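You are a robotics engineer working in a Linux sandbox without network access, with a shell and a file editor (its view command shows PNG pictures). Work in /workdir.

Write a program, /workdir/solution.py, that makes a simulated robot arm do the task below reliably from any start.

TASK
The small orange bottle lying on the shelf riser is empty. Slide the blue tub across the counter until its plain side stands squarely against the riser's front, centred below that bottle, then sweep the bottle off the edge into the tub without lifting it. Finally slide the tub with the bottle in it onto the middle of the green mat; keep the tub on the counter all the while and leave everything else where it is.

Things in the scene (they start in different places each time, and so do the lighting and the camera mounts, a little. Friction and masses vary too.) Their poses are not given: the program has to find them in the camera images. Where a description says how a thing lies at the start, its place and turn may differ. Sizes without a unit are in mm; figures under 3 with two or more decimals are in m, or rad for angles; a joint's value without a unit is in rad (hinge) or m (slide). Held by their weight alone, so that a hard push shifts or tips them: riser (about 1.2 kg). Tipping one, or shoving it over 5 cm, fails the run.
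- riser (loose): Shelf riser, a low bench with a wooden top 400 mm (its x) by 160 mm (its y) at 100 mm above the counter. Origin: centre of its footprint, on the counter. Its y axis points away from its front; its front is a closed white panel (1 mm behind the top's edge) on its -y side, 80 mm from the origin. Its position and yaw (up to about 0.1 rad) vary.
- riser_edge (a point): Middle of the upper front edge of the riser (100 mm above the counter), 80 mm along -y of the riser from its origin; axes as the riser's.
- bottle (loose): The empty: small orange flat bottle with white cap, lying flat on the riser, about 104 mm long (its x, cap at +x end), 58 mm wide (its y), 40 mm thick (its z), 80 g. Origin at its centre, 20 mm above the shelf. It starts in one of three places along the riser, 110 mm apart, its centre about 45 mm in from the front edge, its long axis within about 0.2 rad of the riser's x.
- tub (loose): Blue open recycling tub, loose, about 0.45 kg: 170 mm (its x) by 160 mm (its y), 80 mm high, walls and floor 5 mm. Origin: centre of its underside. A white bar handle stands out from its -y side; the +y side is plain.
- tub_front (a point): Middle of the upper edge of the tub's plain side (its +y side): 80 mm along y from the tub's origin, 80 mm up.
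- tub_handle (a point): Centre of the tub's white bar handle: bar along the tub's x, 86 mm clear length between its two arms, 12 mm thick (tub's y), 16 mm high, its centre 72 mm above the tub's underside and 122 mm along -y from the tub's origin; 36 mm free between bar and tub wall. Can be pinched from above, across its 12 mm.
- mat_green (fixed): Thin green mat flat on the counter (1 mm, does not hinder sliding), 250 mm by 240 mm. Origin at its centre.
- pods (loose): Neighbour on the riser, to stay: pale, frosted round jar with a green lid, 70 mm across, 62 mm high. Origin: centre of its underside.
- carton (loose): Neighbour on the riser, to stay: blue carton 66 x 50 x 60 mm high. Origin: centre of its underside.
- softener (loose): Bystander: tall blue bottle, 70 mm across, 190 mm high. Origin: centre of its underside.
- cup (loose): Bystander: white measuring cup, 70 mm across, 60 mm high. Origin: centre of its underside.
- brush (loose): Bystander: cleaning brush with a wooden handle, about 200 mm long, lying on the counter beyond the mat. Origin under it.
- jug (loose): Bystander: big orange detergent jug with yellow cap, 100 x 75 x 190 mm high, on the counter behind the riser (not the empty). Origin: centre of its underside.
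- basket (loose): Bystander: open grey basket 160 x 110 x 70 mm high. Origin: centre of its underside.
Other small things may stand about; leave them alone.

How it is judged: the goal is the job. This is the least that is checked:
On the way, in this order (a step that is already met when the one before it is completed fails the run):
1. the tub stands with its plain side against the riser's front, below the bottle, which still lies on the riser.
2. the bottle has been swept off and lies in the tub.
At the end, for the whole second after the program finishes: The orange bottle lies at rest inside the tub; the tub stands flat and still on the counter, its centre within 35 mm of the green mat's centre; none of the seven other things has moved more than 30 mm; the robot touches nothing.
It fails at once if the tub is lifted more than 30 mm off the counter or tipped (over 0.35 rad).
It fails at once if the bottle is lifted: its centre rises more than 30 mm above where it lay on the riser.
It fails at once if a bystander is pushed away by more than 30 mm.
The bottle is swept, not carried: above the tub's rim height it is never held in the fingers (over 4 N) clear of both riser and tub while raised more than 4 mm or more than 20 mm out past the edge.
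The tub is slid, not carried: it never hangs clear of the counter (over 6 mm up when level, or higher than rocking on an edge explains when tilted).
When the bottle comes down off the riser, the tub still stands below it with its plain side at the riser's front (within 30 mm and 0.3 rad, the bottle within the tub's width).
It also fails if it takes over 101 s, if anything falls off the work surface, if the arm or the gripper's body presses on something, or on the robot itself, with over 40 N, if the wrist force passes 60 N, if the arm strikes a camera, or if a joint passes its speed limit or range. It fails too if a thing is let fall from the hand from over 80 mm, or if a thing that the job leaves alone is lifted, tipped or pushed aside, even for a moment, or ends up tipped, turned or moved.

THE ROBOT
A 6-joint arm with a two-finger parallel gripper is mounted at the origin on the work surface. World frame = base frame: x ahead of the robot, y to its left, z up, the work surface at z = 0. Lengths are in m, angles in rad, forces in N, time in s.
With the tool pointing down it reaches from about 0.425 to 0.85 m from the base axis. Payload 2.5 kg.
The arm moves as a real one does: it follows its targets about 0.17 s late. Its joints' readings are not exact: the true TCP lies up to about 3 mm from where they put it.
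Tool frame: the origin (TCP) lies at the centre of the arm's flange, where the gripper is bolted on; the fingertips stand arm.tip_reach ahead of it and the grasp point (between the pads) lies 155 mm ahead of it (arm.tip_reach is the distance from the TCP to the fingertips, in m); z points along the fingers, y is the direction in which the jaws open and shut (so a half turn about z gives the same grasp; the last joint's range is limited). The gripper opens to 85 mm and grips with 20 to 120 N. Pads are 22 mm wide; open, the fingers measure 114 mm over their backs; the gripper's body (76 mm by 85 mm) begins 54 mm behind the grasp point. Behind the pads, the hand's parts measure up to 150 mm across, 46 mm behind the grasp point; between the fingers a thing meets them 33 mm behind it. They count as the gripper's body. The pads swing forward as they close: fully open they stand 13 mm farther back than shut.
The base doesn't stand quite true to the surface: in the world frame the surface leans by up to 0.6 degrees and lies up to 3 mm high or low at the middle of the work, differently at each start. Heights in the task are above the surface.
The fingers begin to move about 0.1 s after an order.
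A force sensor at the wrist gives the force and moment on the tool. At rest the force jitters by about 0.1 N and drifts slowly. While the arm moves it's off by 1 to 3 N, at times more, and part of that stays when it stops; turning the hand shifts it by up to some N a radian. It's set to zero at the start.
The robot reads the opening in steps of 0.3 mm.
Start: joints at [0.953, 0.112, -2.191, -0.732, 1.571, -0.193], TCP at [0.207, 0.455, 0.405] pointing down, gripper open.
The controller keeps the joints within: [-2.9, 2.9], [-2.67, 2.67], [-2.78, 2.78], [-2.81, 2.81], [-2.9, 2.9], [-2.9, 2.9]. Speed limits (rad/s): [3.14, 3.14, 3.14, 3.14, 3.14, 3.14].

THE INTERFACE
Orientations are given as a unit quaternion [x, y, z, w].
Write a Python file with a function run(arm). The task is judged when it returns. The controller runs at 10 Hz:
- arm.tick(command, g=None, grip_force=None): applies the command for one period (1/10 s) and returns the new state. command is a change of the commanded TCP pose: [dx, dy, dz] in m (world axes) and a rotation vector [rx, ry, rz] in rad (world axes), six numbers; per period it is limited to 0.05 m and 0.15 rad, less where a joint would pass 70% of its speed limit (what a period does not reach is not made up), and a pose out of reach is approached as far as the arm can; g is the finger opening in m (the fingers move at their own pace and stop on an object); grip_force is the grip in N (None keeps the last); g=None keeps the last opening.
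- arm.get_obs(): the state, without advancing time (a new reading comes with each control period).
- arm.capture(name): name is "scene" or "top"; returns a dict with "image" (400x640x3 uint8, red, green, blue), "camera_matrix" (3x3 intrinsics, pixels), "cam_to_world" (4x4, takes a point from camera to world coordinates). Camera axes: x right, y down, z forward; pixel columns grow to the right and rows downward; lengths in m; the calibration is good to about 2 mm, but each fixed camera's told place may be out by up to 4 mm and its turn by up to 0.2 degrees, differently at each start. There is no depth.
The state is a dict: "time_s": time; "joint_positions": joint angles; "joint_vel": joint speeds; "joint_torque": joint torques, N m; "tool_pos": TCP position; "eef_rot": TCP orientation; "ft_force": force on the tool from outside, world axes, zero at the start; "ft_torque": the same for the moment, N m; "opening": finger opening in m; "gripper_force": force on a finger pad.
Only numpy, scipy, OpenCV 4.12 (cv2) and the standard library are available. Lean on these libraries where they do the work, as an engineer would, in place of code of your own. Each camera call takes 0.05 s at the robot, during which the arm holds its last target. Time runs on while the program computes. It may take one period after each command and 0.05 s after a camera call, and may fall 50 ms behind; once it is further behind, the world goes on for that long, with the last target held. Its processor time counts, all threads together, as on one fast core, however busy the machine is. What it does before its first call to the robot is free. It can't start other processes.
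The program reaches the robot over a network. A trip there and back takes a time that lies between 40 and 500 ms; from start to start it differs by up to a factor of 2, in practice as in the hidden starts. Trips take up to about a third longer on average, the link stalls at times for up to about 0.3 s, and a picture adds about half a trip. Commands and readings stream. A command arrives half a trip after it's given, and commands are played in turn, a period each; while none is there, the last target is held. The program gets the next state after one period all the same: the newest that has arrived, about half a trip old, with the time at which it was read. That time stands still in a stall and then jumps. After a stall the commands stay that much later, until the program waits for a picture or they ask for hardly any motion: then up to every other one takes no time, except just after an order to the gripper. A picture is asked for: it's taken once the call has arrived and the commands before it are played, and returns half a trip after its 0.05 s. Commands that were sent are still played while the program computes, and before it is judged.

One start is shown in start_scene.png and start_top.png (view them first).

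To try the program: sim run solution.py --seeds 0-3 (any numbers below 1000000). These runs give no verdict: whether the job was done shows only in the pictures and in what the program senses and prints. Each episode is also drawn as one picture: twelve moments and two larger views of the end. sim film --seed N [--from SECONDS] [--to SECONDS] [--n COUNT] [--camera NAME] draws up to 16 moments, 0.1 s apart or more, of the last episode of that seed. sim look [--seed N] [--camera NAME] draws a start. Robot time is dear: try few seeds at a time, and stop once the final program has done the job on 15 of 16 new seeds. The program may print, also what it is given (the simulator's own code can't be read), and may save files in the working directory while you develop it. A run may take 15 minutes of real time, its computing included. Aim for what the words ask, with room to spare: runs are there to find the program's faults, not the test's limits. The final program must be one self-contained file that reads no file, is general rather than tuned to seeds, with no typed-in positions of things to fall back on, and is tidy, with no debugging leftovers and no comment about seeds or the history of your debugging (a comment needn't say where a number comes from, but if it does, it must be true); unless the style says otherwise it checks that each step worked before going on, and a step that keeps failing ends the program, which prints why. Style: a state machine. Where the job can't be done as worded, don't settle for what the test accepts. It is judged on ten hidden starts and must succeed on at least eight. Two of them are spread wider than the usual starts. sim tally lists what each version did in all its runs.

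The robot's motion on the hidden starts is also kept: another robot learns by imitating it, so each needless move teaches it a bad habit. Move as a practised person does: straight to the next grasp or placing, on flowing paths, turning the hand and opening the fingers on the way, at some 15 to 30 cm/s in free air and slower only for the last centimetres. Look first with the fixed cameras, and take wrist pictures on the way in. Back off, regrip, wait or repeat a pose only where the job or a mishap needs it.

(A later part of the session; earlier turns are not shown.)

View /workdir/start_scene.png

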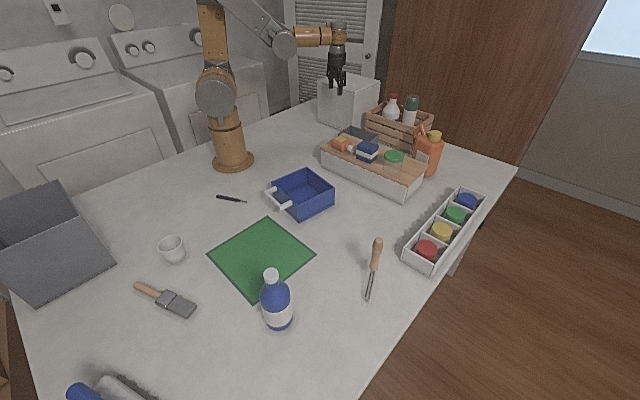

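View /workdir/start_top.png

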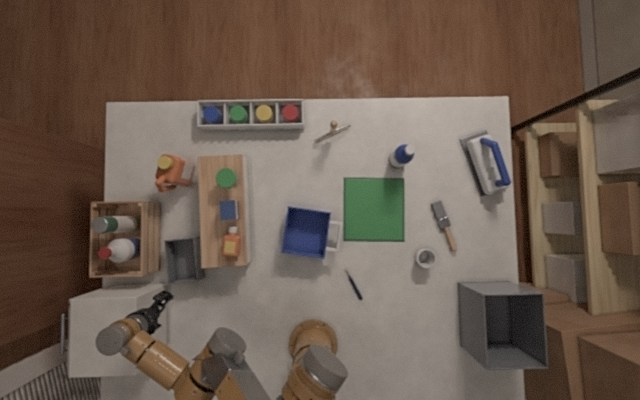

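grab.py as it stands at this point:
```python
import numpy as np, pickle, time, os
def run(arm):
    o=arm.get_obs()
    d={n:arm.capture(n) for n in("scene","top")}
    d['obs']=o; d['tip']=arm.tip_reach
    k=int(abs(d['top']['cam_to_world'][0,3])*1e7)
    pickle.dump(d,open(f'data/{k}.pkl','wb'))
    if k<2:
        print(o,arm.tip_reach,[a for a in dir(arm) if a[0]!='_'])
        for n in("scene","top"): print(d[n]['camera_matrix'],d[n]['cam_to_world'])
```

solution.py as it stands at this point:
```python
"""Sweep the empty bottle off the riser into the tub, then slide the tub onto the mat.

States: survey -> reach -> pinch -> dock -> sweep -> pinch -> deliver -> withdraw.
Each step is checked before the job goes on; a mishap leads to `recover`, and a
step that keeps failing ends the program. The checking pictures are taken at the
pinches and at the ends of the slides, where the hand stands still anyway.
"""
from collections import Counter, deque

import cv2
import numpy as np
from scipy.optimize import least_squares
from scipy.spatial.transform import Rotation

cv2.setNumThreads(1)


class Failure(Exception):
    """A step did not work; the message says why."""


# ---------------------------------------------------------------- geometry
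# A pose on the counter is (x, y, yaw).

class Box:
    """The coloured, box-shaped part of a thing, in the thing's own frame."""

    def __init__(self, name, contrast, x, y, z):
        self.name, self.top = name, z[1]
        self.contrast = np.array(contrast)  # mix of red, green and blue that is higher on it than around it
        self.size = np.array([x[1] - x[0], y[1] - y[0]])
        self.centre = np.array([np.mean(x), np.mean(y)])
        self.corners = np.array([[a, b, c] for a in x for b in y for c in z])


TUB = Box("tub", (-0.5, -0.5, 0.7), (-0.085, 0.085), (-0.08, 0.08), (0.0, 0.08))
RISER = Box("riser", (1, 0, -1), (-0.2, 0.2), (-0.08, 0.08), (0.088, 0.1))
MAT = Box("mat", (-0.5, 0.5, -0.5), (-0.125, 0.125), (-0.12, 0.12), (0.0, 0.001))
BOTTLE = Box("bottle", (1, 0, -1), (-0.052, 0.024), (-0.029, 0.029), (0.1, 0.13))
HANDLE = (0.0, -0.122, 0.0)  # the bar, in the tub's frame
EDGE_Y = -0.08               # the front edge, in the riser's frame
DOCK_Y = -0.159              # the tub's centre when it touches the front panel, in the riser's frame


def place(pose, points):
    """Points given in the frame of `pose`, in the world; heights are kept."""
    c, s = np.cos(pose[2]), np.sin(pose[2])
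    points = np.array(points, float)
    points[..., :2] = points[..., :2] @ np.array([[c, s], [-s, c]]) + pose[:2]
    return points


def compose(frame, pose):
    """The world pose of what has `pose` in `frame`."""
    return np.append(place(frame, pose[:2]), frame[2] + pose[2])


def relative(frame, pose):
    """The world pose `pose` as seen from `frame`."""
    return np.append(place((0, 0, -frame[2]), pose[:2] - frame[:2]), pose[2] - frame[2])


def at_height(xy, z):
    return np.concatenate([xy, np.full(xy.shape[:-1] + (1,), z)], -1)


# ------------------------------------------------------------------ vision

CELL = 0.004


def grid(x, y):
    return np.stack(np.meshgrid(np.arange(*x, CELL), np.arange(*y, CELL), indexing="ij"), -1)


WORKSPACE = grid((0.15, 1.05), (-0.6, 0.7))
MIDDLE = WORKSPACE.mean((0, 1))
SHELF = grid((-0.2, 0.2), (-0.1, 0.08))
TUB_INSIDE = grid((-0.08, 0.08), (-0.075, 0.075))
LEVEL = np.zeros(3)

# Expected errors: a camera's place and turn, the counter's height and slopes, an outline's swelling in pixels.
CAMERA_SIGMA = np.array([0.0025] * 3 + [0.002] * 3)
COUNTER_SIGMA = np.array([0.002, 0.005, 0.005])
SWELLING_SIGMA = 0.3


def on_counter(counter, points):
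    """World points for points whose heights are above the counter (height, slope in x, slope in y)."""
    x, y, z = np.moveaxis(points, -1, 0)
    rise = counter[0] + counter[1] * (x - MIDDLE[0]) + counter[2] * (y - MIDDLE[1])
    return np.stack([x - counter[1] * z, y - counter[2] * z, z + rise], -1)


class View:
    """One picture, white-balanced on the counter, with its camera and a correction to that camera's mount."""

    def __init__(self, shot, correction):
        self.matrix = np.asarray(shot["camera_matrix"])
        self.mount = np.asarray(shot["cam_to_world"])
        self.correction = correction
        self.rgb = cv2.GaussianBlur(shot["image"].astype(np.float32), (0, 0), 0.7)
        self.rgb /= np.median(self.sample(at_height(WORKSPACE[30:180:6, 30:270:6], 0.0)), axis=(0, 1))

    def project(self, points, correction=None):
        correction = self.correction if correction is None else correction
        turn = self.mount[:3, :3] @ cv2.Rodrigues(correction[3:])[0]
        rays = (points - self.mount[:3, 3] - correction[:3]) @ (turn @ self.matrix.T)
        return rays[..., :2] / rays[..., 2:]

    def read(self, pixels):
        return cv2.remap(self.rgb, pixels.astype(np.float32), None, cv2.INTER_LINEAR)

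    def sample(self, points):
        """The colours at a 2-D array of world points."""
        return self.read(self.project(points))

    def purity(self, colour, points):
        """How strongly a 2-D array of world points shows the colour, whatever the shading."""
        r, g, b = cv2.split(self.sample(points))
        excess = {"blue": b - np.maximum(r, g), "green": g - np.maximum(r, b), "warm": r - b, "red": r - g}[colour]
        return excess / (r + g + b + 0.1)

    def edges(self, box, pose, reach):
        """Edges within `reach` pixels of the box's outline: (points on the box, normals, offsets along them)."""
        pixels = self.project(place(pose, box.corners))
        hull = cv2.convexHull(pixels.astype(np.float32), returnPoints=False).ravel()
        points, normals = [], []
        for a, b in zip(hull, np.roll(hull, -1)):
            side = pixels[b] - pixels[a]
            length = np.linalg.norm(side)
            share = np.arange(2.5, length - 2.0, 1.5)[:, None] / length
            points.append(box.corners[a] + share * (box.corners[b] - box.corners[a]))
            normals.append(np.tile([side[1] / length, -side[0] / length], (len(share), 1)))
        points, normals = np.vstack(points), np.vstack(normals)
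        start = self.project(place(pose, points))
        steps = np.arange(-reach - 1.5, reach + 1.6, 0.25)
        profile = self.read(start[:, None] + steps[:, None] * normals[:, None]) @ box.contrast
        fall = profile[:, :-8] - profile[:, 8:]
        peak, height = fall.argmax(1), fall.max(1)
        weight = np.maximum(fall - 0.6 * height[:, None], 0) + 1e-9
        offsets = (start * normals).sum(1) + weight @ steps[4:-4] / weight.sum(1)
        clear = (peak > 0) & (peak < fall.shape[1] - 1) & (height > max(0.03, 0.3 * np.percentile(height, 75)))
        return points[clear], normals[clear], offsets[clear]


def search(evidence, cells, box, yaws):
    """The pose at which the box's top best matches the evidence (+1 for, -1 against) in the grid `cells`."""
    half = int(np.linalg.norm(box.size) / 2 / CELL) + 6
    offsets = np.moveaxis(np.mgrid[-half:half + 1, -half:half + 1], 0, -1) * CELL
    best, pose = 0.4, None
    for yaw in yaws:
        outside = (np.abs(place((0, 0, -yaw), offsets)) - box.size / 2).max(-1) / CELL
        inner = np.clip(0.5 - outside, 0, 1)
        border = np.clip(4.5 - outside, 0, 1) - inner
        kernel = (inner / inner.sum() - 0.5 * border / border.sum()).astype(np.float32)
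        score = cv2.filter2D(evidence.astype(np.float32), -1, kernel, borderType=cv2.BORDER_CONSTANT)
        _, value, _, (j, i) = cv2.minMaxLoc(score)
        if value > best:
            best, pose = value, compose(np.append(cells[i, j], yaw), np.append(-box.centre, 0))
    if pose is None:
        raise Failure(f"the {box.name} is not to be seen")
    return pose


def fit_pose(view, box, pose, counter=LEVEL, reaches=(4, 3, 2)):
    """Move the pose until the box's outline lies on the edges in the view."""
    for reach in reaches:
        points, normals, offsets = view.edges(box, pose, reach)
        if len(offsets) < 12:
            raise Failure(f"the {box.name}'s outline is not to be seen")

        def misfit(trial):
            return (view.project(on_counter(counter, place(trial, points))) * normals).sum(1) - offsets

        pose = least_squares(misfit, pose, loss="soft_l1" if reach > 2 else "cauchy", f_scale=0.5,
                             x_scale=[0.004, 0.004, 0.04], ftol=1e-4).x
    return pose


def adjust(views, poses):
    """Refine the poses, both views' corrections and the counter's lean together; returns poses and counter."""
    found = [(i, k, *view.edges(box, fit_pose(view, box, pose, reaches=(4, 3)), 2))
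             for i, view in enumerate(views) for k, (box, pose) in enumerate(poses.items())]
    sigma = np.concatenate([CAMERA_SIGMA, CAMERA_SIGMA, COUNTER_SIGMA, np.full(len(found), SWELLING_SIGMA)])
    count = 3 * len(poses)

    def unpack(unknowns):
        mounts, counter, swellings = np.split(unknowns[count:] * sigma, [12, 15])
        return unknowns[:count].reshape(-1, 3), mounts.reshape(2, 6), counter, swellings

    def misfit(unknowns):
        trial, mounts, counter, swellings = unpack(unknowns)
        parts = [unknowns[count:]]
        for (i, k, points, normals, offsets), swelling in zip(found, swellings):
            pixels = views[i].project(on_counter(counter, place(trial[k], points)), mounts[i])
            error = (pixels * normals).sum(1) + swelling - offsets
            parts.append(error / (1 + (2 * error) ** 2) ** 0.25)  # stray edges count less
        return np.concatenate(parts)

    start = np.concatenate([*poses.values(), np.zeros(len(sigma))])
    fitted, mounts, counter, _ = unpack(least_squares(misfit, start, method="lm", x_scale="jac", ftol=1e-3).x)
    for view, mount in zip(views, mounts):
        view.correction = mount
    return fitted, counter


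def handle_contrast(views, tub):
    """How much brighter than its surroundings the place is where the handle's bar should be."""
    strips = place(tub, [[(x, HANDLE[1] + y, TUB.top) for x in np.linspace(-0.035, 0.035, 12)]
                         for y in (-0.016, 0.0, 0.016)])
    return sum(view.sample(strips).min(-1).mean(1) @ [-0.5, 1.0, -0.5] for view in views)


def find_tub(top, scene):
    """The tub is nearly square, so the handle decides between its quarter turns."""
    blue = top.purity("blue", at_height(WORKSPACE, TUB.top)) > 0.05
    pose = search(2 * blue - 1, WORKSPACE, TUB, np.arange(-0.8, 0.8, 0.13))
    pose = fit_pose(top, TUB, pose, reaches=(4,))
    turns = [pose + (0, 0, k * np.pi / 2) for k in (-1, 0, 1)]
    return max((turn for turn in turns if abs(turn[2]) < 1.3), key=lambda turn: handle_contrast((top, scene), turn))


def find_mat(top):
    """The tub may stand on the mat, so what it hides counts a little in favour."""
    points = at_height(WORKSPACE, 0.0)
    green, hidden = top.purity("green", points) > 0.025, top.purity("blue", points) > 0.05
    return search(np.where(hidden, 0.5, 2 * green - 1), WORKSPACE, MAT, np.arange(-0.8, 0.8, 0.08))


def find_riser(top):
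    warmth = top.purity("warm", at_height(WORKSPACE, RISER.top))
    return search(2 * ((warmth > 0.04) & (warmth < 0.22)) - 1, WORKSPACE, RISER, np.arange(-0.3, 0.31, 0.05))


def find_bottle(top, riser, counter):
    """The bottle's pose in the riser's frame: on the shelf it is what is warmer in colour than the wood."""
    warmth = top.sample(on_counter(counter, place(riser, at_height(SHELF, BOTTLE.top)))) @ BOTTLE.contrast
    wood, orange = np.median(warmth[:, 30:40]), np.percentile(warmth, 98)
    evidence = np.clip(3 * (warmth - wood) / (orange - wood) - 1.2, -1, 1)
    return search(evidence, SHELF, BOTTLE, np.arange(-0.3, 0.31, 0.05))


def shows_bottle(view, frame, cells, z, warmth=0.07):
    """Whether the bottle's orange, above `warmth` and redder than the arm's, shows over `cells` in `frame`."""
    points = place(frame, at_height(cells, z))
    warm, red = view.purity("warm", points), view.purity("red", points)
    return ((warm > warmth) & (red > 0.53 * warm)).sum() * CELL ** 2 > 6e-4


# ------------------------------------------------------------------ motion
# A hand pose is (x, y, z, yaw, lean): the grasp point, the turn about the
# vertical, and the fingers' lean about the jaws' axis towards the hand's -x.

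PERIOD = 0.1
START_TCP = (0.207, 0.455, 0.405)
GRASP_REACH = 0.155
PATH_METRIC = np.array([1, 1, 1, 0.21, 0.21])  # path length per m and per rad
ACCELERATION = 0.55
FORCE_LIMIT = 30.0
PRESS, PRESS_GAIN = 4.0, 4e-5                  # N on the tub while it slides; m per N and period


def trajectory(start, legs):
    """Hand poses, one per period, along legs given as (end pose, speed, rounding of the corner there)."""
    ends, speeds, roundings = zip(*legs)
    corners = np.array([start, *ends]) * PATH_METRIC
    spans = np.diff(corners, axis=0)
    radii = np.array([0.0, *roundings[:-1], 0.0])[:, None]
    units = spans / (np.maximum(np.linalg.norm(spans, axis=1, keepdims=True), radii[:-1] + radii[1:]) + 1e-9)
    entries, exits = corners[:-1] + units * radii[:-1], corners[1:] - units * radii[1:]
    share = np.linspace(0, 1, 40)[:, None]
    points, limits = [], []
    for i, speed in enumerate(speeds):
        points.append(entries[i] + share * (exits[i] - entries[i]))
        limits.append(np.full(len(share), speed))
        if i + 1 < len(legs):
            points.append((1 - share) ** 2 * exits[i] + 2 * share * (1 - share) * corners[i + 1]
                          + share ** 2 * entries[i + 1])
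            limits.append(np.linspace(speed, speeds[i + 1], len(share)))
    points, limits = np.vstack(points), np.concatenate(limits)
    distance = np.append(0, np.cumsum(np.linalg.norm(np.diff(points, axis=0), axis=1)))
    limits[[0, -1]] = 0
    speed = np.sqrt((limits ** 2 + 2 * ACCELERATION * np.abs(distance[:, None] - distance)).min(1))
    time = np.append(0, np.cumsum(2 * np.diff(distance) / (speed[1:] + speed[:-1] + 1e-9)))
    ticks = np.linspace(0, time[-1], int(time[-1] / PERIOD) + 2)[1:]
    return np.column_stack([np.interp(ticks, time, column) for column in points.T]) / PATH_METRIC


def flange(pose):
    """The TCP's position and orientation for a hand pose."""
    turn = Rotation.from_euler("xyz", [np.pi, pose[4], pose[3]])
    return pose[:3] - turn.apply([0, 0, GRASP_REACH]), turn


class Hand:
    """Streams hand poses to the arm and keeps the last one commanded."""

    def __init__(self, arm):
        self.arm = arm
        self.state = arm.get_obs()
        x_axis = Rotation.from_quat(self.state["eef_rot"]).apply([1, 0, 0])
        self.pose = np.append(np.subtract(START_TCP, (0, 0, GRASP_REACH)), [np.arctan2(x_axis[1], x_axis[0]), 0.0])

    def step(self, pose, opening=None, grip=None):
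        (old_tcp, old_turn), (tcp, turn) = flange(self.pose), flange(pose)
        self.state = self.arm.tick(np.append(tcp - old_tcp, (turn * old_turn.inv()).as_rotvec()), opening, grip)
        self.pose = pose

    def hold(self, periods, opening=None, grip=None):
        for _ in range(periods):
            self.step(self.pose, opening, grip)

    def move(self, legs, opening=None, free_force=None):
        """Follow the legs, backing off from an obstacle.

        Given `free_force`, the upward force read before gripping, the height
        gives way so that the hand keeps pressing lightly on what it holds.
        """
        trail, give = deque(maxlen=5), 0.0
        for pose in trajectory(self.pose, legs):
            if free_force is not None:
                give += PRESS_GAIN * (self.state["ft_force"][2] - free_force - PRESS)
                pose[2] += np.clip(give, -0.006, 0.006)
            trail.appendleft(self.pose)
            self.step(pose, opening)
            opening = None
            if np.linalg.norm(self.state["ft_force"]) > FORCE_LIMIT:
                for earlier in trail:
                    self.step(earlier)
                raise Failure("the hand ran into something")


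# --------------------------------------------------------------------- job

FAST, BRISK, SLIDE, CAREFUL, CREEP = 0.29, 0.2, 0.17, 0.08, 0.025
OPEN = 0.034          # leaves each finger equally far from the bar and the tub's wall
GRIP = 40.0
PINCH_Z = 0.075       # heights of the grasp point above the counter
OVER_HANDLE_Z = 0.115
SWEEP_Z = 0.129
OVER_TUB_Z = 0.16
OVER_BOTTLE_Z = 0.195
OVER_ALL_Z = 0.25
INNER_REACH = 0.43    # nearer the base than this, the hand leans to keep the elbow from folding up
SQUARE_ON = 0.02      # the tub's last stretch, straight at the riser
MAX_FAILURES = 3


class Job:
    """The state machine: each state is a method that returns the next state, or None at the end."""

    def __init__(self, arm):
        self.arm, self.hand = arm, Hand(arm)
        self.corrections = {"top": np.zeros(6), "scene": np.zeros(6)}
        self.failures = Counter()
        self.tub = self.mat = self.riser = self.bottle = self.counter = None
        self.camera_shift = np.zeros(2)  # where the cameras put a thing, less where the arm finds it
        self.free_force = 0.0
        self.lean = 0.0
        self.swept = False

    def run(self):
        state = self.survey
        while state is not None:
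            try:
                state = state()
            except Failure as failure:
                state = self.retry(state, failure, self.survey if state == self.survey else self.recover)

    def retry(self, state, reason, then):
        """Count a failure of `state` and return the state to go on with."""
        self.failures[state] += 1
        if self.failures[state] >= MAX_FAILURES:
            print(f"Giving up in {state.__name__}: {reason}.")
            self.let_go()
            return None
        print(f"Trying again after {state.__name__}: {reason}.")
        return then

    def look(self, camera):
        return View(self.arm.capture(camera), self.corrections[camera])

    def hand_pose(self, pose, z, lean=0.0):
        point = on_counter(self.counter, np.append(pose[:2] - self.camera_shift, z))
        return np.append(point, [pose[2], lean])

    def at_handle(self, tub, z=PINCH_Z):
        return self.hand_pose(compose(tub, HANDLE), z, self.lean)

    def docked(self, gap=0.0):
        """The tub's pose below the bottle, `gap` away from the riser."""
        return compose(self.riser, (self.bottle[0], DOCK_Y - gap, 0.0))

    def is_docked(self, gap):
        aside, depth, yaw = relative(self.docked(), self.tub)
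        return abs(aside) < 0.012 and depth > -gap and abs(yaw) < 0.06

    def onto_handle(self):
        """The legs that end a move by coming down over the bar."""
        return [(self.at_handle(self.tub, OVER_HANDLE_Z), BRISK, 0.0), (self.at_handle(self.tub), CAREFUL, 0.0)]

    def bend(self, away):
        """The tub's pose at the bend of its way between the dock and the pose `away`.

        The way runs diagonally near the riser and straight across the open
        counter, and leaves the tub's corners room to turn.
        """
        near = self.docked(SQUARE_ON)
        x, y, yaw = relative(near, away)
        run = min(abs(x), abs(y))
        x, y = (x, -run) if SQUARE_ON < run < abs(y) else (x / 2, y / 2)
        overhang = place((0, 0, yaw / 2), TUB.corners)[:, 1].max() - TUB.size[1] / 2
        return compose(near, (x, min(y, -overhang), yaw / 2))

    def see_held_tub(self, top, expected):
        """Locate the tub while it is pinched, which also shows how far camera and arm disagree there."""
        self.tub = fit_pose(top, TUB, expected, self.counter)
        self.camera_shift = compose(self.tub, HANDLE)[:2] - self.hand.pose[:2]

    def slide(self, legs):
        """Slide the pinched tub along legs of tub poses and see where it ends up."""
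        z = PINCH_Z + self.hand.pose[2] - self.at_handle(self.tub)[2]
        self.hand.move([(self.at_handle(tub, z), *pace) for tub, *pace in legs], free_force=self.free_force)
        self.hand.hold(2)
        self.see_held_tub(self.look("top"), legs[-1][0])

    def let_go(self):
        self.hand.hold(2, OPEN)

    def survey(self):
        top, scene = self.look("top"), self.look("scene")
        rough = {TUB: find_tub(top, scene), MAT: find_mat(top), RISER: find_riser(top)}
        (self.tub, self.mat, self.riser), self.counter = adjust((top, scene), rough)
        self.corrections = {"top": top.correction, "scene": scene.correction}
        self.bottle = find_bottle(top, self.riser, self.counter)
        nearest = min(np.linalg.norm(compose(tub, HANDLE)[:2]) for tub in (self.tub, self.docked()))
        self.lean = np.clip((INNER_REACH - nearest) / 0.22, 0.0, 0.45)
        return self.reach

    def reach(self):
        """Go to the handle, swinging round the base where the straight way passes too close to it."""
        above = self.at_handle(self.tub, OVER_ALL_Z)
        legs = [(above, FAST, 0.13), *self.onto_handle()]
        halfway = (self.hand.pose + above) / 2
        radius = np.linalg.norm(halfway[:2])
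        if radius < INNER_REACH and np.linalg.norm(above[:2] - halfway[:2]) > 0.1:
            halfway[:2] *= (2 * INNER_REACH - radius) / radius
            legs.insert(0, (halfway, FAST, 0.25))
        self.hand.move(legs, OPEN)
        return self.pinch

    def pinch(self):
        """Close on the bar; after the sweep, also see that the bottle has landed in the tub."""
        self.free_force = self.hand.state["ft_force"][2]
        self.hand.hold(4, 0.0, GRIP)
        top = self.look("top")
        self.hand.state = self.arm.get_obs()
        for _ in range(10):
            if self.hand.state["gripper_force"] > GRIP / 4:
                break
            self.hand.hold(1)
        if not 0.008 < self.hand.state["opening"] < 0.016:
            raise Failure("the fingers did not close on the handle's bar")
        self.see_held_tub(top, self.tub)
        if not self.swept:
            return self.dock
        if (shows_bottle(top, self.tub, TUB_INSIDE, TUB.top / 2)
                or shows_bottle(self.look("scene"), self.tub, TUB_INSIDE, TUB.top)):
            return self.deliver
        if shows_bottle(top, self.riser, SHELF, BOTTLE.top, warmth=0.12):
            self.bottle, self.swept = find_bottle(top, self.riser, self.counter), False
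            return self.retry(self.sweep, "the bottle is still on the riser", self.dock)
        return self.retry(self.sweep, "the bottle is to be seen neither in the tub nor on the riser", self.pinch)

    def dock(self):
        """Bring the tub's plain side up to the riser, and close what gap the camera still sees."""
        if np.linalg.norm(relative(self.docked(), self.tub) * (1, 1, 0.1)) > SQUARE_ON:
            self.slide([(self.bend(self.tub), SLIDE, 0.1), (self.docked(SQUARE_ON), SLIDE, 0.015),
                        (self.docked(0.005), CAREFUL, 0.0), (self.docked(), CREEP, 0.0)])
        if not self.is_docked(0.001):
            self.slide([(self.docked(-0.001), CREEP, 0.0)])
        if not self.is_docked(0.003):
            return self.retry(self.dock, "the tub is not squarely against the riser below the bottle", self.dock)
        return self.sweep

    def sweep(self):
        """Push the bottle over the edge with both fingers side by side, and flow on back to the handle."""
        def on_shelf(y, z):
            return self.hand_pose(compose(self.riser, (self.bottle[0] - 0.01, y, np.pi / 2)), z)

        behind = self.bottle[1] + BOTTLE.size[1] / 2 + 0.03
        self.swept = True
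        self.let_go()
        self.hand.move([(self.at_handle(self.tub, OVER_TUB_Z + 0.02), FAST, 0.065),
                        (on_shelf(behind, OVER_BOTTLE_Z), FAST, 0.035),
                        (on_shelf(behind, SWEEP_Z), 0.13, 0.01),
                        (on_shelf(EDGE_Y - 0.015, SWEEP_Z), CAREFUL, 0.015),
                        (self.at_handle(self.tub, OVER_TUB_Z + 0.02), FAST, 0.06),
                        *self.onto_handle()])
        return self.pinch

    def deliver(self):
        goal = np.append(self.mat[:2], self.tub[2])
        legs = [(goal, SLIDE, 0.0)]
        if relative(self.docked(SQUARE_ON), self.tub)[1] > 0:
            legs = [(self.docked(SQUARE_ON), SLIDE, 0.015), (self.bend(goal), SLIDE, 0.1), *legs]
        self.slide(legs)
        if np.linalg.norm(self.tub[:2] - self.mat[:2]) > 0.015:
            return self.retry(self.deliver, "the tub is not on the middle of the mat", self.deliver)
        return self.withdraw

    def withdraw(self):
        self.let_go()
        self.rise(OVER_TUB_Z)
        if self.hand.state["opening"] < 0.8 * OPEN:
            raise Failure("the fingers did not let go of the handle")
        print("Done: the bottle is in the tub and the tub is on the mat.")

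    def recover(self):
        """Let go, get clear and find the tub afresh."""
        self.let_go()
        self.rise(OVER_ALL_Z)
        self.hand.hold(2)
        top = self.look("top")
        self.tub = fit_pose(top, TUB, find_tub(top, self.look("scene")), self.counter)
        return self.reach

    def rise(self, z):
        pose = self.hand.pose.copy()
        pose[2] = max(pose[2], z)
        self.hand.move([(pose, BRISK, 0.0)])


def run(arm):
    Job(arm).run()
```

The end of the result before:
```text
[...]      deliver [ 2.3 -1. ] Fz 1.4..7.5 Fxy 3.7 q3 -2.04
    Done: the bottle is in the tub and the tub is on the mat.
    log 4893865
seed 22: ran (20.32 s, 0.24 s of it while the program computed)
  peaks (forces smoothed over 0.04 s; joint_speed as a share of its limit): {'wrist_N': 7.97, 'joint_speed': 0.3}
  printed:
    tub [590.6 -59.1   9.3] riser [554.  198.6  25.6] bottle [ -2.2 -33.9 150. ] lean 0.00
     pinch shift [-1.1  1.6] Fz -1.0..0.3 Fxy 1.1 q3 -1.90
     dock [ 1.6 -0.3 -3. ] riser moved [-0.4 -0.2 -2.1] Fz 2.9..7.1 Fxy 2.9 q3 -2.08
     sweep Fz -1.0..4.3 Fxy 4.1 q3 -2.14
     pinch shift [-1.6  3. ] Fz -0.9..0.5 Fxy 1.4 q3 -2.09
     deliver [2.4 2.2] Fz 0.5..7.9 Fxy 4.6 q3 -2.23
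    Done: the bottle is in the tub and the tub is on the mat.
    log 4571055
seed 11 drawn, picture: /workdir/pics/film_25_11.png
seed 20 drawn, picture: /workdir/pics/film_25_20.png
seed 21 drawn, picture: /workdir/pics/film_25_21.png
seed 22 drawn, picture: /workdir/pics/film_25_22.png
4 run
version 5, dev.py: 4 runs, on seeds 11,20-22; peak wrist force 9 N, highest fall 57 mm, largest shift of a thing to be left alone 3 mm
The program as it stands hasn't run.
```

```bash
cd /workdir; cat solution.py > fault.py; cat >> fault.py <<'E'


_survey, _sweep = Job.survey, Job.sweep
def survey(self):
    r = _survey(self); self.tub = compose(self.tub, (0, -0.05, 0)); return r
def sweep(self):
    global SWEEP_Z
    SWEEP_Z = 0.129 if self.failures[self.sweep] else 0.18
    return _sweep(self)
Job.survey, Job.sweep = survey, sweep
E
sim run fault.py --seeds 22; sim tally | tail -2
```

```text
seed 22: ran (33.72 s, 0.27 s of it while the program computed)
  peaks (forces smoothed over 0.04 s; joint_speed as a share of its limit): {'wrist_N': 8.27, 'joint_speed': 0.3}
  printed:
    Trying again after pinch: the fingers did not close on the handle's bar.
    Trying again after sweep: the bottle is still on the riser.
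    Done: the bottle is in the tub and the tub is on the mat.
seed 22 drawn, picture: /workdir/pics/film_26_22.png
1 run
version 6, fault.py: 1 runs, on seeds 22; peak wrist force 8 N, highest fall 51 mm, largest shift of a thing to be left alone 3 mm
The program as it stands hasn't run.
```

```bash
cd /workdir; sed -n '/^# -* job/,$p' solution.py; awk 'length>120' solution.py; sim run solution.py --seeds 100-107 | grep -v drawn; sim tally | tail -2
```

```text
# --------------------------------------------------------------------- job

FAST, BRISK, SLIDE, CAREFUL, CREEP = 0.29, 0.2, 0.17, 0.08, 0.025
OPEN = 0.034          # leaves each finger equally far from the bar and the tub's wall
GRIP = 40.0
PINCH_Z = 0.075       # heights of the grasp point above the counter
OVER_HANDLE_Z = 0.115
SWEEP_Z = 0.129
OVER_TUB_Z = 0.16
OVER_BOTTLE_Z = 0.195
OVER_ALL_Z = 0.25
INNER_REACH = 0.43    # nearer the base than this, the hand leans to keep the elbow from folding up
SQUARE_ON = 0.02      # the tub's last stretch, straight at the riser
MAX_FAILURES = 3


class Job:
    """The state machine: each state is a method that returns the next state, or None at the end."""

    def __init__(self, arm):
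        self.arm, self.hand = arm, Hand(arm)
        self.corrections = {"top": np.zeros(6), "scene": np.zeros(6)}
        self.failures = Counter()
        self.tub = self.mat = self.riser = self.bottle = self.counter = None
        self.camera_shift = np.zeros(2)  # where the cameras put a thing, less where the arm finds it
        self.free_force = 0.0
        self.lean = 0.0
        self.swept = False

    def run(self):
        state = self.survey
        while state is not None:
            try:
                state = state()
            except Failure as failure:
                state = self.retry(state, failure, self.survey if state == self.survey else self.recover)

    def retry(self, state, reason, then):
        """Count a failure of `state` and return the state to go on with."""
        self.failures[state] += 1
        if self.failures[state] >= MAX_FAILURES:
            print(f"Giving up in {state.__name__}: {reason}.")
            self.let_go()
            return None
        print(f"Trying again after {state.__name__}: {reason}.")
        return then

    def look(self, camera):
        return View(self.arm.capture(camera), self.corrections[camera])

    def hand_pose(self, pose, z, lean=0.0):
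        point = on_counter(self.counter, np.append(pose[:2] - self.camera_shift, z))
        return np.append(point, [pose[2], lean])

    def at_handle(self, tub, z=PINCH_Z):
        return self.hand_pose(compose(tub, HANDLE), z, self.lean)

    def docked(self, gap=0.0):
        """The tub's pose below the bottle, `gap` away from the riser."""
        return compose(self.riser, (self.bottle[0], DOCK_Y - gap, 0.0))

    def is_docked(self, gap):
        aside, depth, yaw = relative(self.docked(), self.tub)
        return abs(aside) < 0.012 and depth > -gap and abs(yaw) < 0.06

    def onto_handle(self):
        """The legs that end a move by coming down over the bar."""
        return [(self.at_handle(self.tub, OVER_HANDLE_Z), BRISK, 0.0), (self.at_handle(self.tub), CAREFUL, 0.0)]

    def bend(self, away):
        """The tub's pose at the bend of its way between the dock and the pose `away`.

        The way runs diagonally near the riser and straight across the open
        counter, and leaves the tub's corners room to turn.
        """
        near = self.docked(SQUARE_ON)
        x, y, yaw = relative(near, away)
        run = min(abs(x), abs(y))
        x, y = (x, -run) if SQUARE_ON < run < abs(y) else (x / 2, y / 2)
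        overhang = place((0, 0, yaw / 2), TUB.corners)[:, 1].max() - TUB.size[1] / 2
        return compose(near, (x, min(y, -overhang), yaw / 2))

    def see_held_tub(self, top, expected):
        """Locate the tub while it is pinched, which also shows how far camera and arm disagree there."""
        self.tub = fit_pose(top, TUB, expected, self.counter)
        self.camera_shift = compose(self.tub, HANDLE)[:2] - self.hand.pose[:2]

    def slide(self, legs):
        """Slide the pinched tub along legs of tub poses and see where it ends up."""
        z = PINCH_Z + self.hand.pose[2] - self.at_handle(self.tub)[2]
        self.hand.move([(self.at_handle(tub, z), *pace) for tub, *pace in legs], free_force=self.free_force)
        self.hand.hold(2)
        self.see_held_tub(self.look("top"), legs[-1][0])

    def let_go(self):
        self.hand.hold(2, OPEN)

    def survey(self):
        top, scene = self.look("top"), self.look("scene")
        rough = {TUB: find_tub(top, scene), MAT: find_mat(top), RISER: find_riser(top)}
        (self.tub, self.mat, self.riser), self.counter = adjust((top, scene), rough)
        self.corrections = {"top": top.correction, "scene": scene.correction}
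        self.bottle = find_bottle(top, self.riser, self.counter)
        nearest = min(np.linalg.norm(compose(tub, HANDLE)[:2]) for tub in (self.tub, self.docked()))
        self.lean = np.clip((INNER_REACH - nearest) / 0.22, 0.0, 0.45)
        return self.reach

    def reach(self):
        """Go to the handle, swinging round the base where the straight way passes too close to it."""
        above = self.at_handle(self.tub, OVER_ALL_Z)
        legs = [(above, FAST, 0.13), *self.onto_handle()]
        halfway = (self.hand.pose + above) / 2
        radius = np.linalg.norm(halfway[:2])
        if radius < INNER_REACH and np.linalg.norm(above[:2] - halfway[:2]) > 0.1:
            halfway[:2] *= (2 * INNER_REACH - radius) / radius
            legs.insert(0, (halfway, FAST, 0.25))
        self.hand.move(legs, OPEN)
        return self.pinch

    def pinch(self):
        """Close on the bar; after the sweep, also see that the bottle has landed in the tub."""
        self.free_force = self.hand.state["ft_force"][2]
        self.hand.hold(4, 0.0, GRIP)
        top = self.look("top")
        self.hand.state = self.arm.get_obs()
        for _ in range(10):
            if self.hand.state["gripper_force"] > GRIP / 4:
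                break
            self.hand.hold(1)
        if not 0.008 < self.hand.state["opening"] < 0.016:
            raise Failure("the fingers did not close on the handle's bar")
        self.see_held_tub(top, self.tub)
        if not self.swept:
            return self.dock
        if (shows_bottle(top, self.tub, TUB_INSIDE, TUB.top / 2)
                or shows_bottle(self.look("scene"), self.tub, TUB_INSIDE, TUB.top)):
            return self.deliver
        if shows_bottle(top, self.riser, SHELF, BOTTLE.top, warmth=0.12):
            self.bottle, self.swept = find_bottle(top, self.riser, self.counter), False
            return self.retry(self.sweep, "the bottle is still on the riser", self.dock)
        return self.retry(self.sweep, "the bottle is to be seen neither in the tub nor on the riser", self.pinch)

    def dock(self):
        """Bring the tub's plain side up to the riser, and close what gap the camera still sees."""
        if np.linalg.norm(relative(self.docked(), self.tub) * (1, 1, 0.1)) > SQUARE_ON:
            self.slide([(self.bend(self.tub), SLIDE, 0.1), (self.docked(SQUARE_ON), SLIDE, 0.015),
                        (self.docked(0.005), CAREFUL, 0.0), (self.docked(), CREEP, 0.0)])
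        if not self.is_docked(0.001):
            self.slide([(self.docked(-0.001), CREEP, 0.0)])
        if not self.is_docked(0.003):
            return self.retry(self.dock, "the tub is not squarely against the riser below the bottle", self.dock)
        return self.sweep

    def sweep(self):
        """Push the bottle over the edge with both fingers side by side, and flow on back to the handle."""
        def on_shelf(y, z):
            return self.hand_pose(compose(self.riser, (self.bottle[0] - 0.01, y, np.pi / 2)), z)

        behind = self.bottle[1] + BOTTLE.size[1] / 2 + 0.03
        self.swept = True
        self.let_go()
        self.hand.move([(self.at_handle(self.tub, OVER_TUB_Z + 0.02), FAST, 0.065),
                        (on_shelf(behind, OVER_BOTTLE_Z), FAST, 0.035),
                        (on_shelf(behind, SWEEP_Z), 0.13, 0.01),
                        (on_shelf(EDGE_Y - 0.015, SWEEP_Z), CAREFUL, 0.015),
                        (self.at_handle(self.tub, OVER_TUB_Z + 0.02), FAST, 0.06),
                        *self.onto_handle()])
        return self.pinch

    def deliver(self):
        goal = np.append(self.mat[:2], self.tub[2])
        legs = [(goal, SLIDE, 0.0)]
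        if relative(self.docked(SQUARE_ON), self.tub)[1] > 0:
            legs = [(self.docked(SQUARE_ON), SLIDE, 0.015), (self.bend(goal), SLIDE, 0.1), *legs]
        self.slide(legs)
        if np.linalg.norm(self.tub[:2] - self.mat[:2]) > 0.015:
            return self.retry(self.deliver, "the tub is not on the middle of the mat", self.deliver)
        return self.withdraw

    def withdraw(self):
        self.let_go()
        self.rise(OVER_TUB_Z)
        if self.hand.state["opening"] < 0.8 * OPEN:
            raise Failure("the fingers did not let go of the handle")
        print("Done: the bottle is in the tub and the tub is on the mat.")

    def recover(self):
        """Let go, get clear and find the tub afresh."""
        self.let_go()
        self.rise(OVER_ALL_Z)
        self.hand.hold(2)
        top = self.look("top")
        self.tub = fit_pose(top, TUB, find_tub(top, self.look("scene")), self.counter)
        return self.reach

    def rise(self, z):
        pose = self.hand.pose.copy()
        pose[2] = max(pose[2], z)
        self.hand.move([(pose, BRISK, 0.0)])


def run(arm):
    Job(arm).run()
seed 100: ran (20.62 s, 0.3 s of it while the program computed)
  peaks (forces smoothed over 0.04 s; joint_speed as a share of its limit): {'wrist_N': 9.23, 'joint_speed': 0.37}
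  printed:
    Done: the bottle is in the tub and the tub is on the mat.
seed 101: ran (21.49 s, 0.36 s of it while the program computed)
  peaks (forces smoothed over 0.04 s; joint_speed as a share of its limit): {'wrist_N': 10.02, 'joint_speed': 0.31}
  printed:
    Done: the bottle is in the tub and the tub is on the mat.
seed 102: ran (20.17 s, 0.28 s of it while the program computed)
  peaks (forces smoothed over 0.04 s; joint_speed as a share of its limit): {'wrist_N': 7.78, 'joint_speed': 0.29}
  printed:
    Done: the bottle is in the tub and the tub is on the mat.
seed 103: ran (11.81 s, 0.32 s of it while the program computed)
  peaks (forces smoothed over 0.04 s; joint_speed as a share of its limit): {'wrist_N': 0.84, 'joint_speed': 0.22}
  printed:
    Trying again after pinch: the fingers did not close on the handle's bar.
    Trying again after recover: the tub is not to be seen.
    Trying again after recover: the tub is not to be seen.
    Giving up in recover: the tub is not to be seen.
seed 104: ran (20.82 s, 0.25 s of it while the program computed)
  peaks (forces smoothed over 0.04 s; joint_speed as a share of its limit): {'wrist_N': 9.55, 'joint_speed': 0.3}
  printed:
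    Done: the bottle is in the tub and the tub is on the mat.
seed 105: ran (20.99 s, 0.18 s of it while the program computed)
  peaks (forces smoothed over 0.04 s; joint_speed as a share of its limit): {'wrist_N': 8.0, 'joint_speed': 0.31}
  printed:
    Done: the bottle is in the tub and the tub is on the mat.
seed 106: ran (21.4 s, 0.24 s of it while the program computed)
  peaks (forces smoothed over 0.04 s; joint_speed as a share of its limit): {'wrist_N': 9.7, 'joint_speed': 0.3}
  printed:
    Done: the bottle is in the tub and the tub is on the mat.
seed 107: ran (19.47 s, 0.25 s of it while the program computed)
  peaks (forces smoothed over 0.04 s; joint_speed as a share of its limit): {'wrist_N': 7.7, 'joint_speed': 0.3}
  printed:
    Done: the bottle is in the tub and the tub is on the mat.
8 run
version 6, fault.py: 1 runs, on seeds 22; peak wrist force 8 N, highest fall 51 mm, largest shift of a thing to be left alone 3 mm
version 7, solution.py as it stands: 8 runs, on seeds 100-107; peak wrist force 10 N, highest fall 52 mm, largest shift of a thing to be left alone 5 mm
```

```bash
cd /workdir; ls -t pics | head -8; cp $(ls -t pics/film_*_103.png | head -1) pics/f103.png; sim run grab.py --seeds 103 | head -1; ls -t data | head -1
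```

View /workdir/pics/f103.png

```text
film_34_107.png
film_34_106.png
film_34_105.png
film_34_104.png
film_34_103.png
film_34_102.png
film_34_101.png
film_34_100.png
seed 103: ran (1.81 s)
4615925.pkl
```

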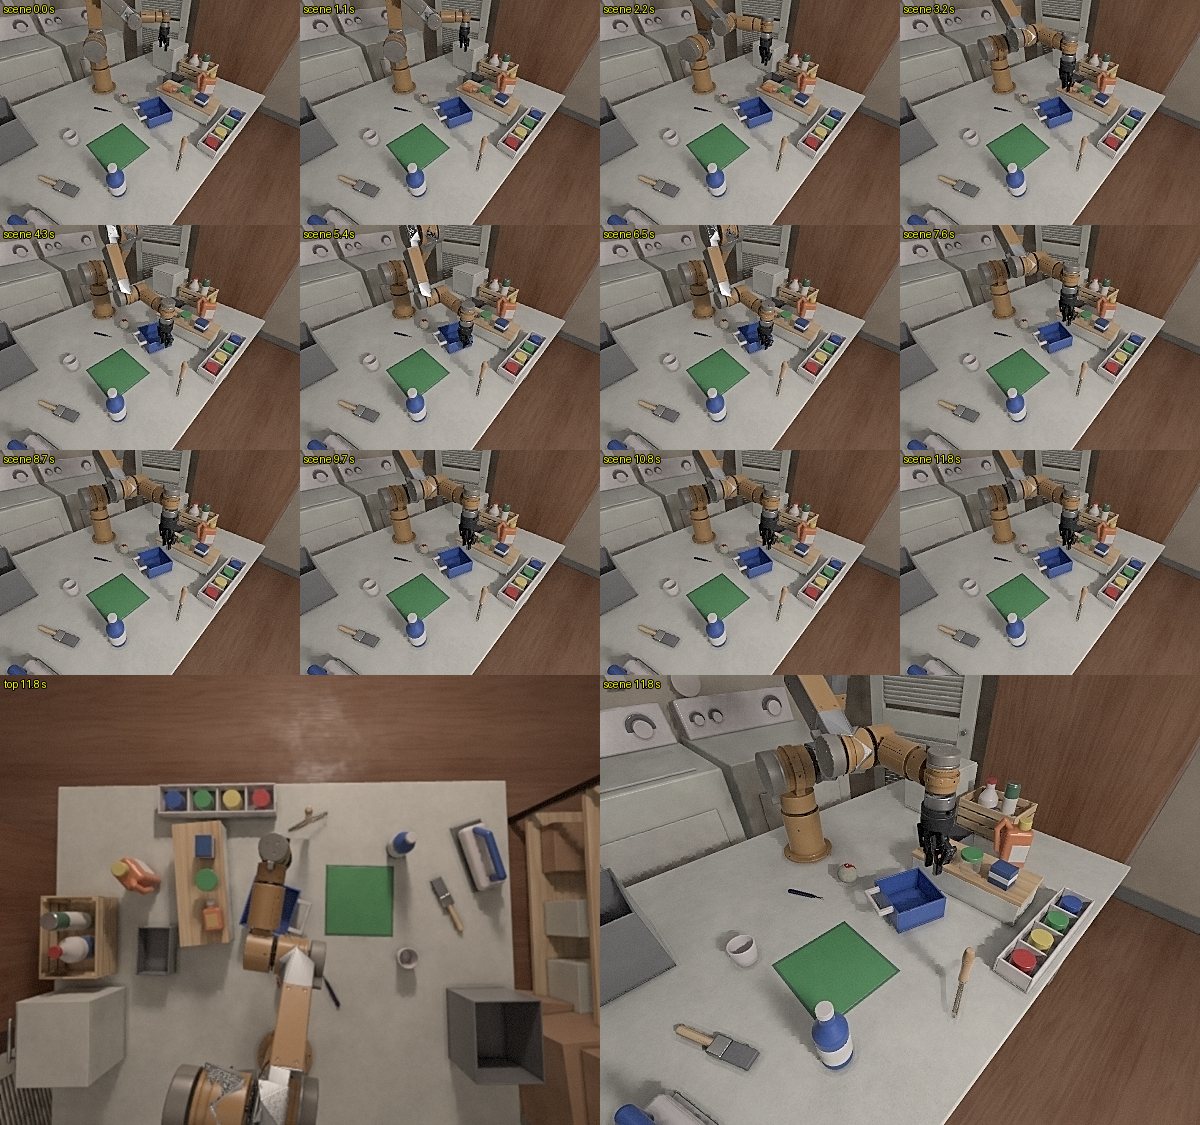

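```bash
cd /workdir; cat > t7.py <<'E'
import pickle,glob
from solution import *
np.set_printoptions(precision=2,suppress=True,linewidth=200)
S=[pickle.load(open(f,'rb')) for f in sorted(glob.glob('data/*.pkl'))]; N=sorted(glob.glob('data/*.pkl'))
for n,d in zip(N,S):
    top,sc=[View(d[k],np.zeros(6)) for k in('top','scene')]
    blue = top.purity("blue", at_height(WORKSPACE, TUB.top)) > 0.05
    p0 = search(2 * blue - 1, WORKSPACE, TUB, np.arange(-0.8, 0.8, 0.13)); p = fit_pose(top, TUB, p0, reaches=(4,))
    print(n[5:].ljust(12),p0[2].round(2),p[2].round(2),[np.array([handle_contrast([v],p+(0,0,k*np.pi/2)) for v in(top,sc)]) for k in(-1,0,1)])
    if '4615925' in n:
        ims=[]
        for v,k in((top,'top'),(sc,'scene')):
            c=v.project(place(p,[0,0,.04])).astype(int); o=cv2.resize(d[k]['image'][c[1]-50:c[1]+50,c[0]-50:c[0]+50,::-1],None,fx=7,fy=7,interpolation=cv2.INTER_CUBIC)
            for kk in(0,1):
              for q in v.project(place(p+(0,0,kk*np.pi/2),[(x,-.122+y,.08) for x in(-.035,0,.035) for y in(-.016,0,.016)])): cv2.circle(o,tuple(((q-c+50.5)*7).astype(int)),2,(0,0,255),-1)
            ims.append(o)
        cv2.imwrite('pics/z.png',np.hstack(ims))
E
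python3 t7.py
```

View /workdir/pics/z.png

```text
0.pkl        -0.15 -0.15 [array([0.02, 0.06]), array([0.38, 0.68]), array([ 0.  , -0.18])]
1.pkl        -0.02 -0.03 [array([ 0.02, -0.05]), array([0.16, 0.85]), array([0.02, 0.18])]
2.pkl        -0.41 -0.36 [array([0.  , 0.01]), array([0.7 , 0.58]), array([ 0.01, -0.18])]
3.pkl        -0.28 -0.26 [array([-0.03,  0.  ]), array([0.51, 0.11]), array([0.  , 0.02])]
4385684.pkl  -0.41 -0.4 [array([ 0.01, -0.  ]), array([0.34, 0.38]), array([ 0.01, -0.22])]
4492019.pkl  -0.41 -0.44 [array([-0.07,  0.01]), array([0.51, 0.47]), array([ 0.04, -0.11])]
4501870.pkl  0.5 0.43 [array([0.04, 0.05]), array([ 0.42, -0.29]), array([0.  , 0.04])]
4554259.pkl  -0.02 -0.03 [array([-0.09,  0.  ]), array([0.55, 0.6 ]), array([ 0.2 , -0.16])]
4563543.pkl  -0.02 0.0 [array([0.01, 0.01]), array([0.13, 0.31]), array([0.  , 0.14])]
4584209.pkl  0.5 0.56 [array([0.05, 0.01]), array([ 0.45, -0.26]), array([0.01, 0.01])]
4615925.pkl  -0.28 -0.34 [array([0.01, 0.04]), array([ 0.08, -0.18]), array([ 0.01, -0.03])]
4639149.pkl  -0.15 -0.15 [array([0.  , 0.05]), array([0.49, 0.76]), array([ 0.12, -0.26])]
4717104.pkl  -0.15 -0.15 [array([0.  , 0.02]), array([0.49, 0.49]), array([-0.02,  0.02])]
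4826067.pkl  0.24 0.22 [array([ 0.  , -0.02]), array([0.22, 0.46]), array([0.  , 0.04])]
4879691.pkl  0.11 0.06 [array([-0.01,  0.01]), array([0.53, 0.81]), array([-0.  ,  0.12])]
4916172.pkl  0.63 0.62 [array([ 0.01, -0.01]), array([0.08, 0.64]), array([-0., -0.])]
4932686.pkl  -0.28 -0.23 [array([-0.01,  0.01]), array([0.57, 0.52]), array([ 0.01, -0.28])]
```

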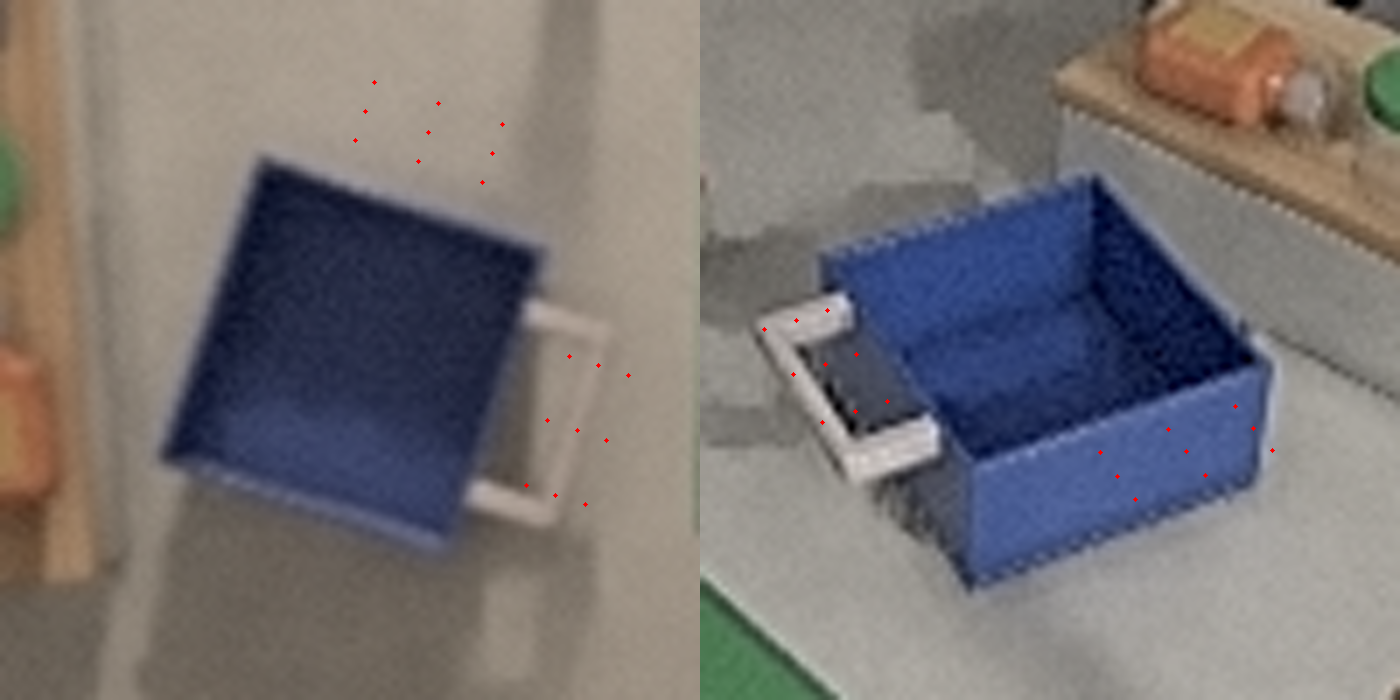

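```bash
cd /workdir; python3 - <<'E'
s=open('solution.py').read()
def rep(a,b):
    global s
    assert s.count(a)==1,a
    s=s.replace(a,b)
a=s.index("def handle_contrast"); b=s.index("def find_mat")
s=s[:a]+'''def handle_contrast(view, tub):
    """How much brighter than their surroundings the places are where the handle's bar and arms should be."""
    sides = (-0.016, 0.0, 0.016)
    bar = [[(x, HANDLE[1] + side) for x in np.linspace(-0.03, 0.03, 10)] for side in sides]
    arms = [[(x + side, y) for x in (-0.049, 0.049) for y in np.linspace(-0.105, -0.088, 5)] for side in sides]
    strips = place(fit_pose(view, TUB, tub, reaches=(4, 3)), at_height(np.hstack([bar, arms]), TUB.top - 0.004))
    return view.sample(strips).min(-1).mean(1) @ [-0.5, 1.0, -0.5]


def find_tub(top, scene):
    """The tub is nearly square, so the handle decides between the quarter turns that face the riser."""
    blue = top.purity("blue", at_height(WORKSPACE, TUB.top)) > 0.05
    pose = search(2 * blue - 1, WORKSPACE, TUB, np.arange(-0.8, 0.8, 0.13))
    pose = fit_pose(top, TUB, pose, reaches=(4,))
    turns = [pose + (0, 0, k * np.pi / 2) for k in (-1, 0, 1)]
    return max((turn for turn in turns if abs(turn[2]) < 1.1),
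               key=lambda turn: handle_contrast(top, turn) + handle_contrast(scene, turn))


'''+s[b:]
a=s.index("    def reach(self):"); b=s.index("    def pinch(self):")
s=s[:a]+'''    def reach(self):
        above = self.at_handle(self.tub, OVER_ALL_Z)
        self.hand.move([*swing(self.hand.pose, above), (above, FAST, 0.13), *self.onto_handle()], OPEN)
        return self.pinch

'''+s[b:]
rep('''MAX_FAILURES = 3

''','''MAX_FAILURES = 3


def swing(start, end):
    """A leg that takes the hand round the base, if the straight way passes too close to it."""
    halfway = (start + end) / 2
    radius = np.linalg.norm(halfway[:2])
    if radius >= INNER_REACH:
        return []
    halfway[:2] *= (2 * INNER_REACH - radius) / radius
    return [(halfway, FAST, 0.25)]

''')
a=s.index("    def withdraw(self):"); b=s.index("def run(arm):")
s=s[:a]+'''    def withdraw(self):
        self.let_go()
        self.hand.move([(self.at_handle(self.tub, OVER_TUB_Z), BRISK, 0.0)])
        if self.hand.state["opening"] < 0.8 * OPEN:
            raise Failure("the fingers did not let go of the handle")
        print("Done: the bottle is in the tub and the tub is on the mat.")

    def recover(self):
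        """Let go, clear the cameras' view by going back to the start, and find the tub afresh."""
        above, home = self.hand.pose.copy(), self.hand.home
        above[2] = OVER_ALL_Z
        self.let_go()
        self.hand.move([(above, BRISK, 0.05), *swing(above, home), (home, FAST, 0.0)])
        top = self.look("top")
        self.tub = fit_pose(top, TUB, find_tub(top, self.look("scene")), self.counter)
        return self.reach


'''+s[b:]
rep('''        self.pose = np.append(np.subtract(START_TCP, (0, 0, GRASP_REACH)), [np.arctan2(x_axis[1], x_axis[0]), 0.0])
''','''        self.home = np.append(np.subtract(START_TCP, (0, 0, GRASP_REACH)), [np.arctan2(x_axis[1], x_axis[0]), 0.0])
        self.pose = self.home
''')
open('solution.py','w').write(s)
t=open('t7.py').read().replace('handle_contrast([v],','handle_contrast(v,').split("    if '4615925'")[0]
t=t.replace("N=sorted(glob.glob('data/*.pkl'))","""N=sorted(glob.glob('data/*.pkl'))
for f in ('4708405','4893865','4571055'):
    C=[e[2] for e in pickle.load(open(f'logs/{f}.pkl','rb')) if e[0]=='cap']; S.append({'top':C[0],'scene':C[1]}); N.append('logs/'+f)""")
t+='''    P={TUB:find_tub(top,sc),MAT:find_mat(top),RISER:find_riser(top)}; a=fit_pose(top,TUB,P[TUB]); b=fit_pose(sc,TUB,a); (q,_,_),cn=adjust((top,sc),P)
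    print('              top',(a-q)*1e3,'scene',(b-q)*1e3)
'''
open('t7.py','w').write(t)
E
python3 t7.py
```

```text
0.pkl        -0.15 -0.15 [array([0.01, 0.03]), array([0.42, 0.77]), array([ 0.  , -0.01])]
              top [-1.84 -2.89 -2.75] scene [ 0.43 -1.68 -2.98]
1.pkl        -0.02 -0.03 [array([ 0.  , -0.02]), array([0.25, 0.9 ]), array([0.01, 0.09])]
              top [ 1.65 -1.01 -8.49] scene [-2.1  -1.07 16.93]
2.pkl        -0.41 -0.36 [array([-0.02,  0.03]), array([0.72, 0.54]), array([ 0.02, -0.02])]
              top [2.69 1.27 1.8 ] scene [-7.76  5.81  0.62]
3.pkl        -0.28 -0.26 [array([-0.03,  0.06]), array([0.5 , 0.64]), array([-0.  , -0.14])]
              top [-2.21  3.29 -5.52] scene [ 3.88 -5.43 -1.57]
4385684.pkl  -0.41 -0.4 [array([-0.02,  0.  ]), array([0.39, 0.55]), array([ 0.01, -0.14])]
              top [-2.1  -0.96 -1.04] scene [-1.24  3.27 -0.04]
4492019.pkl  -0.41 -0.44 [array([-0.02,  0.  ]), array([0.66, 0.57]), array([ 0.03, -0.03])]
              top [-0.56 -0.79  6.04] scene [ 4.81 -2.58 -0.2 ]
4501870.pkl  0.5 0.43 [array([ 0.05, -0.02]), array([0.41, 0.84]), array([0.  , 0.01])]
              top [-1.88  1.14 -2.74] scene [ 5.03 -4.15 10.07]
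4554259.pkl  -0.02 -0.03 [array([-0.06,  0.  ]), array([0.61, 0.7 ]), array([ 0.1 , -0.09])]
              top [ 0.88 -0.7  -0.84] scene [-3.26  3.41  0.97]
4563543.pkl  -0.02 0.0 [array([0.02, 0.01]), array([0.25, 0.76]), array([-0.  ,  0.09])]
              top [-1.78  0.22  0.43] scene [ 0.42 -3.18 10.38]
4584209.pkl  0.5 0.56 [array([-0.01,  0.  ]), array([0.48, 0.97]), array([0.  , 0.01])]
              top [-0.64  1.68 -6.75] scene [ 5.45 -6.03 16.45]
4615925.pkl  -0.28 -0.34 [array([-0.01, -0.02]), array([0.22, 0.43]), array([ 0.  , -0.02])]
              top [  1.49   5.36 -10.44] scene [  2.35 -12.65  19.71]
4639149.pkl  -0.15 -0.15 [array([0.05, 0.01]), array([0.58, 0.71]), array([ 0.06, -0.11])]
              top [ 5.41 -1.06  0.05] scene [-2.93 -1.46  7.36]
4717104.pkl  -0.15 -0.15 [array([0.  , 0.01]), array([0.47, 0.51]), array([-0.01,  0.04])]
              top [ -1.11  -0.73 -12.64] scene [ 2.75 -1.8   7.77]
4826067.pkl  0.24 0.22 [array([-0.  , -0.01]), array([0.24, 0.65]), array([0. , 0.1])]
              top [ -2.76  -0.9  -11.77] scene [ 4.45 -3.58  9.49]
4879691.pkl  0.11 0.06 [array([-0.01,  0.01]), array([0.51, 0.92]), array([0.  , 0.06])]
              top [2.76 0.17 2.55] scene [-0.98 -1.9   4.33]
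4916172.pkl  0.63 0.62 [array([ 0.  , -0.01]), array([0.16, 0.78]), array([0.  , 0.01])]
              top [-1.61 -0.68  2.07] scene [-0.42  2.22  4.07]
4932686.pkl  -0.28 -0.23 [array([-0.02,  0.  ]), array([0.54, 0.82]), array([-0.  , -0.16])]
              top [-0.87 -2.36  4.56] scene [-0.15  1.92 -3.24]
4708405      0.11 0.09 [array([-0.  , -0.01]), array([0.53, 0.67]), array([ 0.  , -0.16])]
              top [ 0.38 -1.55  9.88] scene [ 2.68 -1.16  4.98]
4893865      -0.15 -0.15 [array([-0., -0.]), array([0.51, 0.78]), array([ 0.01, -0.18])]
              top [3.06 1.85 0.26] scene [-4.16  1.15 -1.49]
4571055      -0.02 0.02 [array([-0.01,  0.01]), array([0.52, 0.76]), array([0.01, 0.07])]
              top [ 0.24 -2.46  2.92] scene [ 0.47 -1.39  4.74]
```

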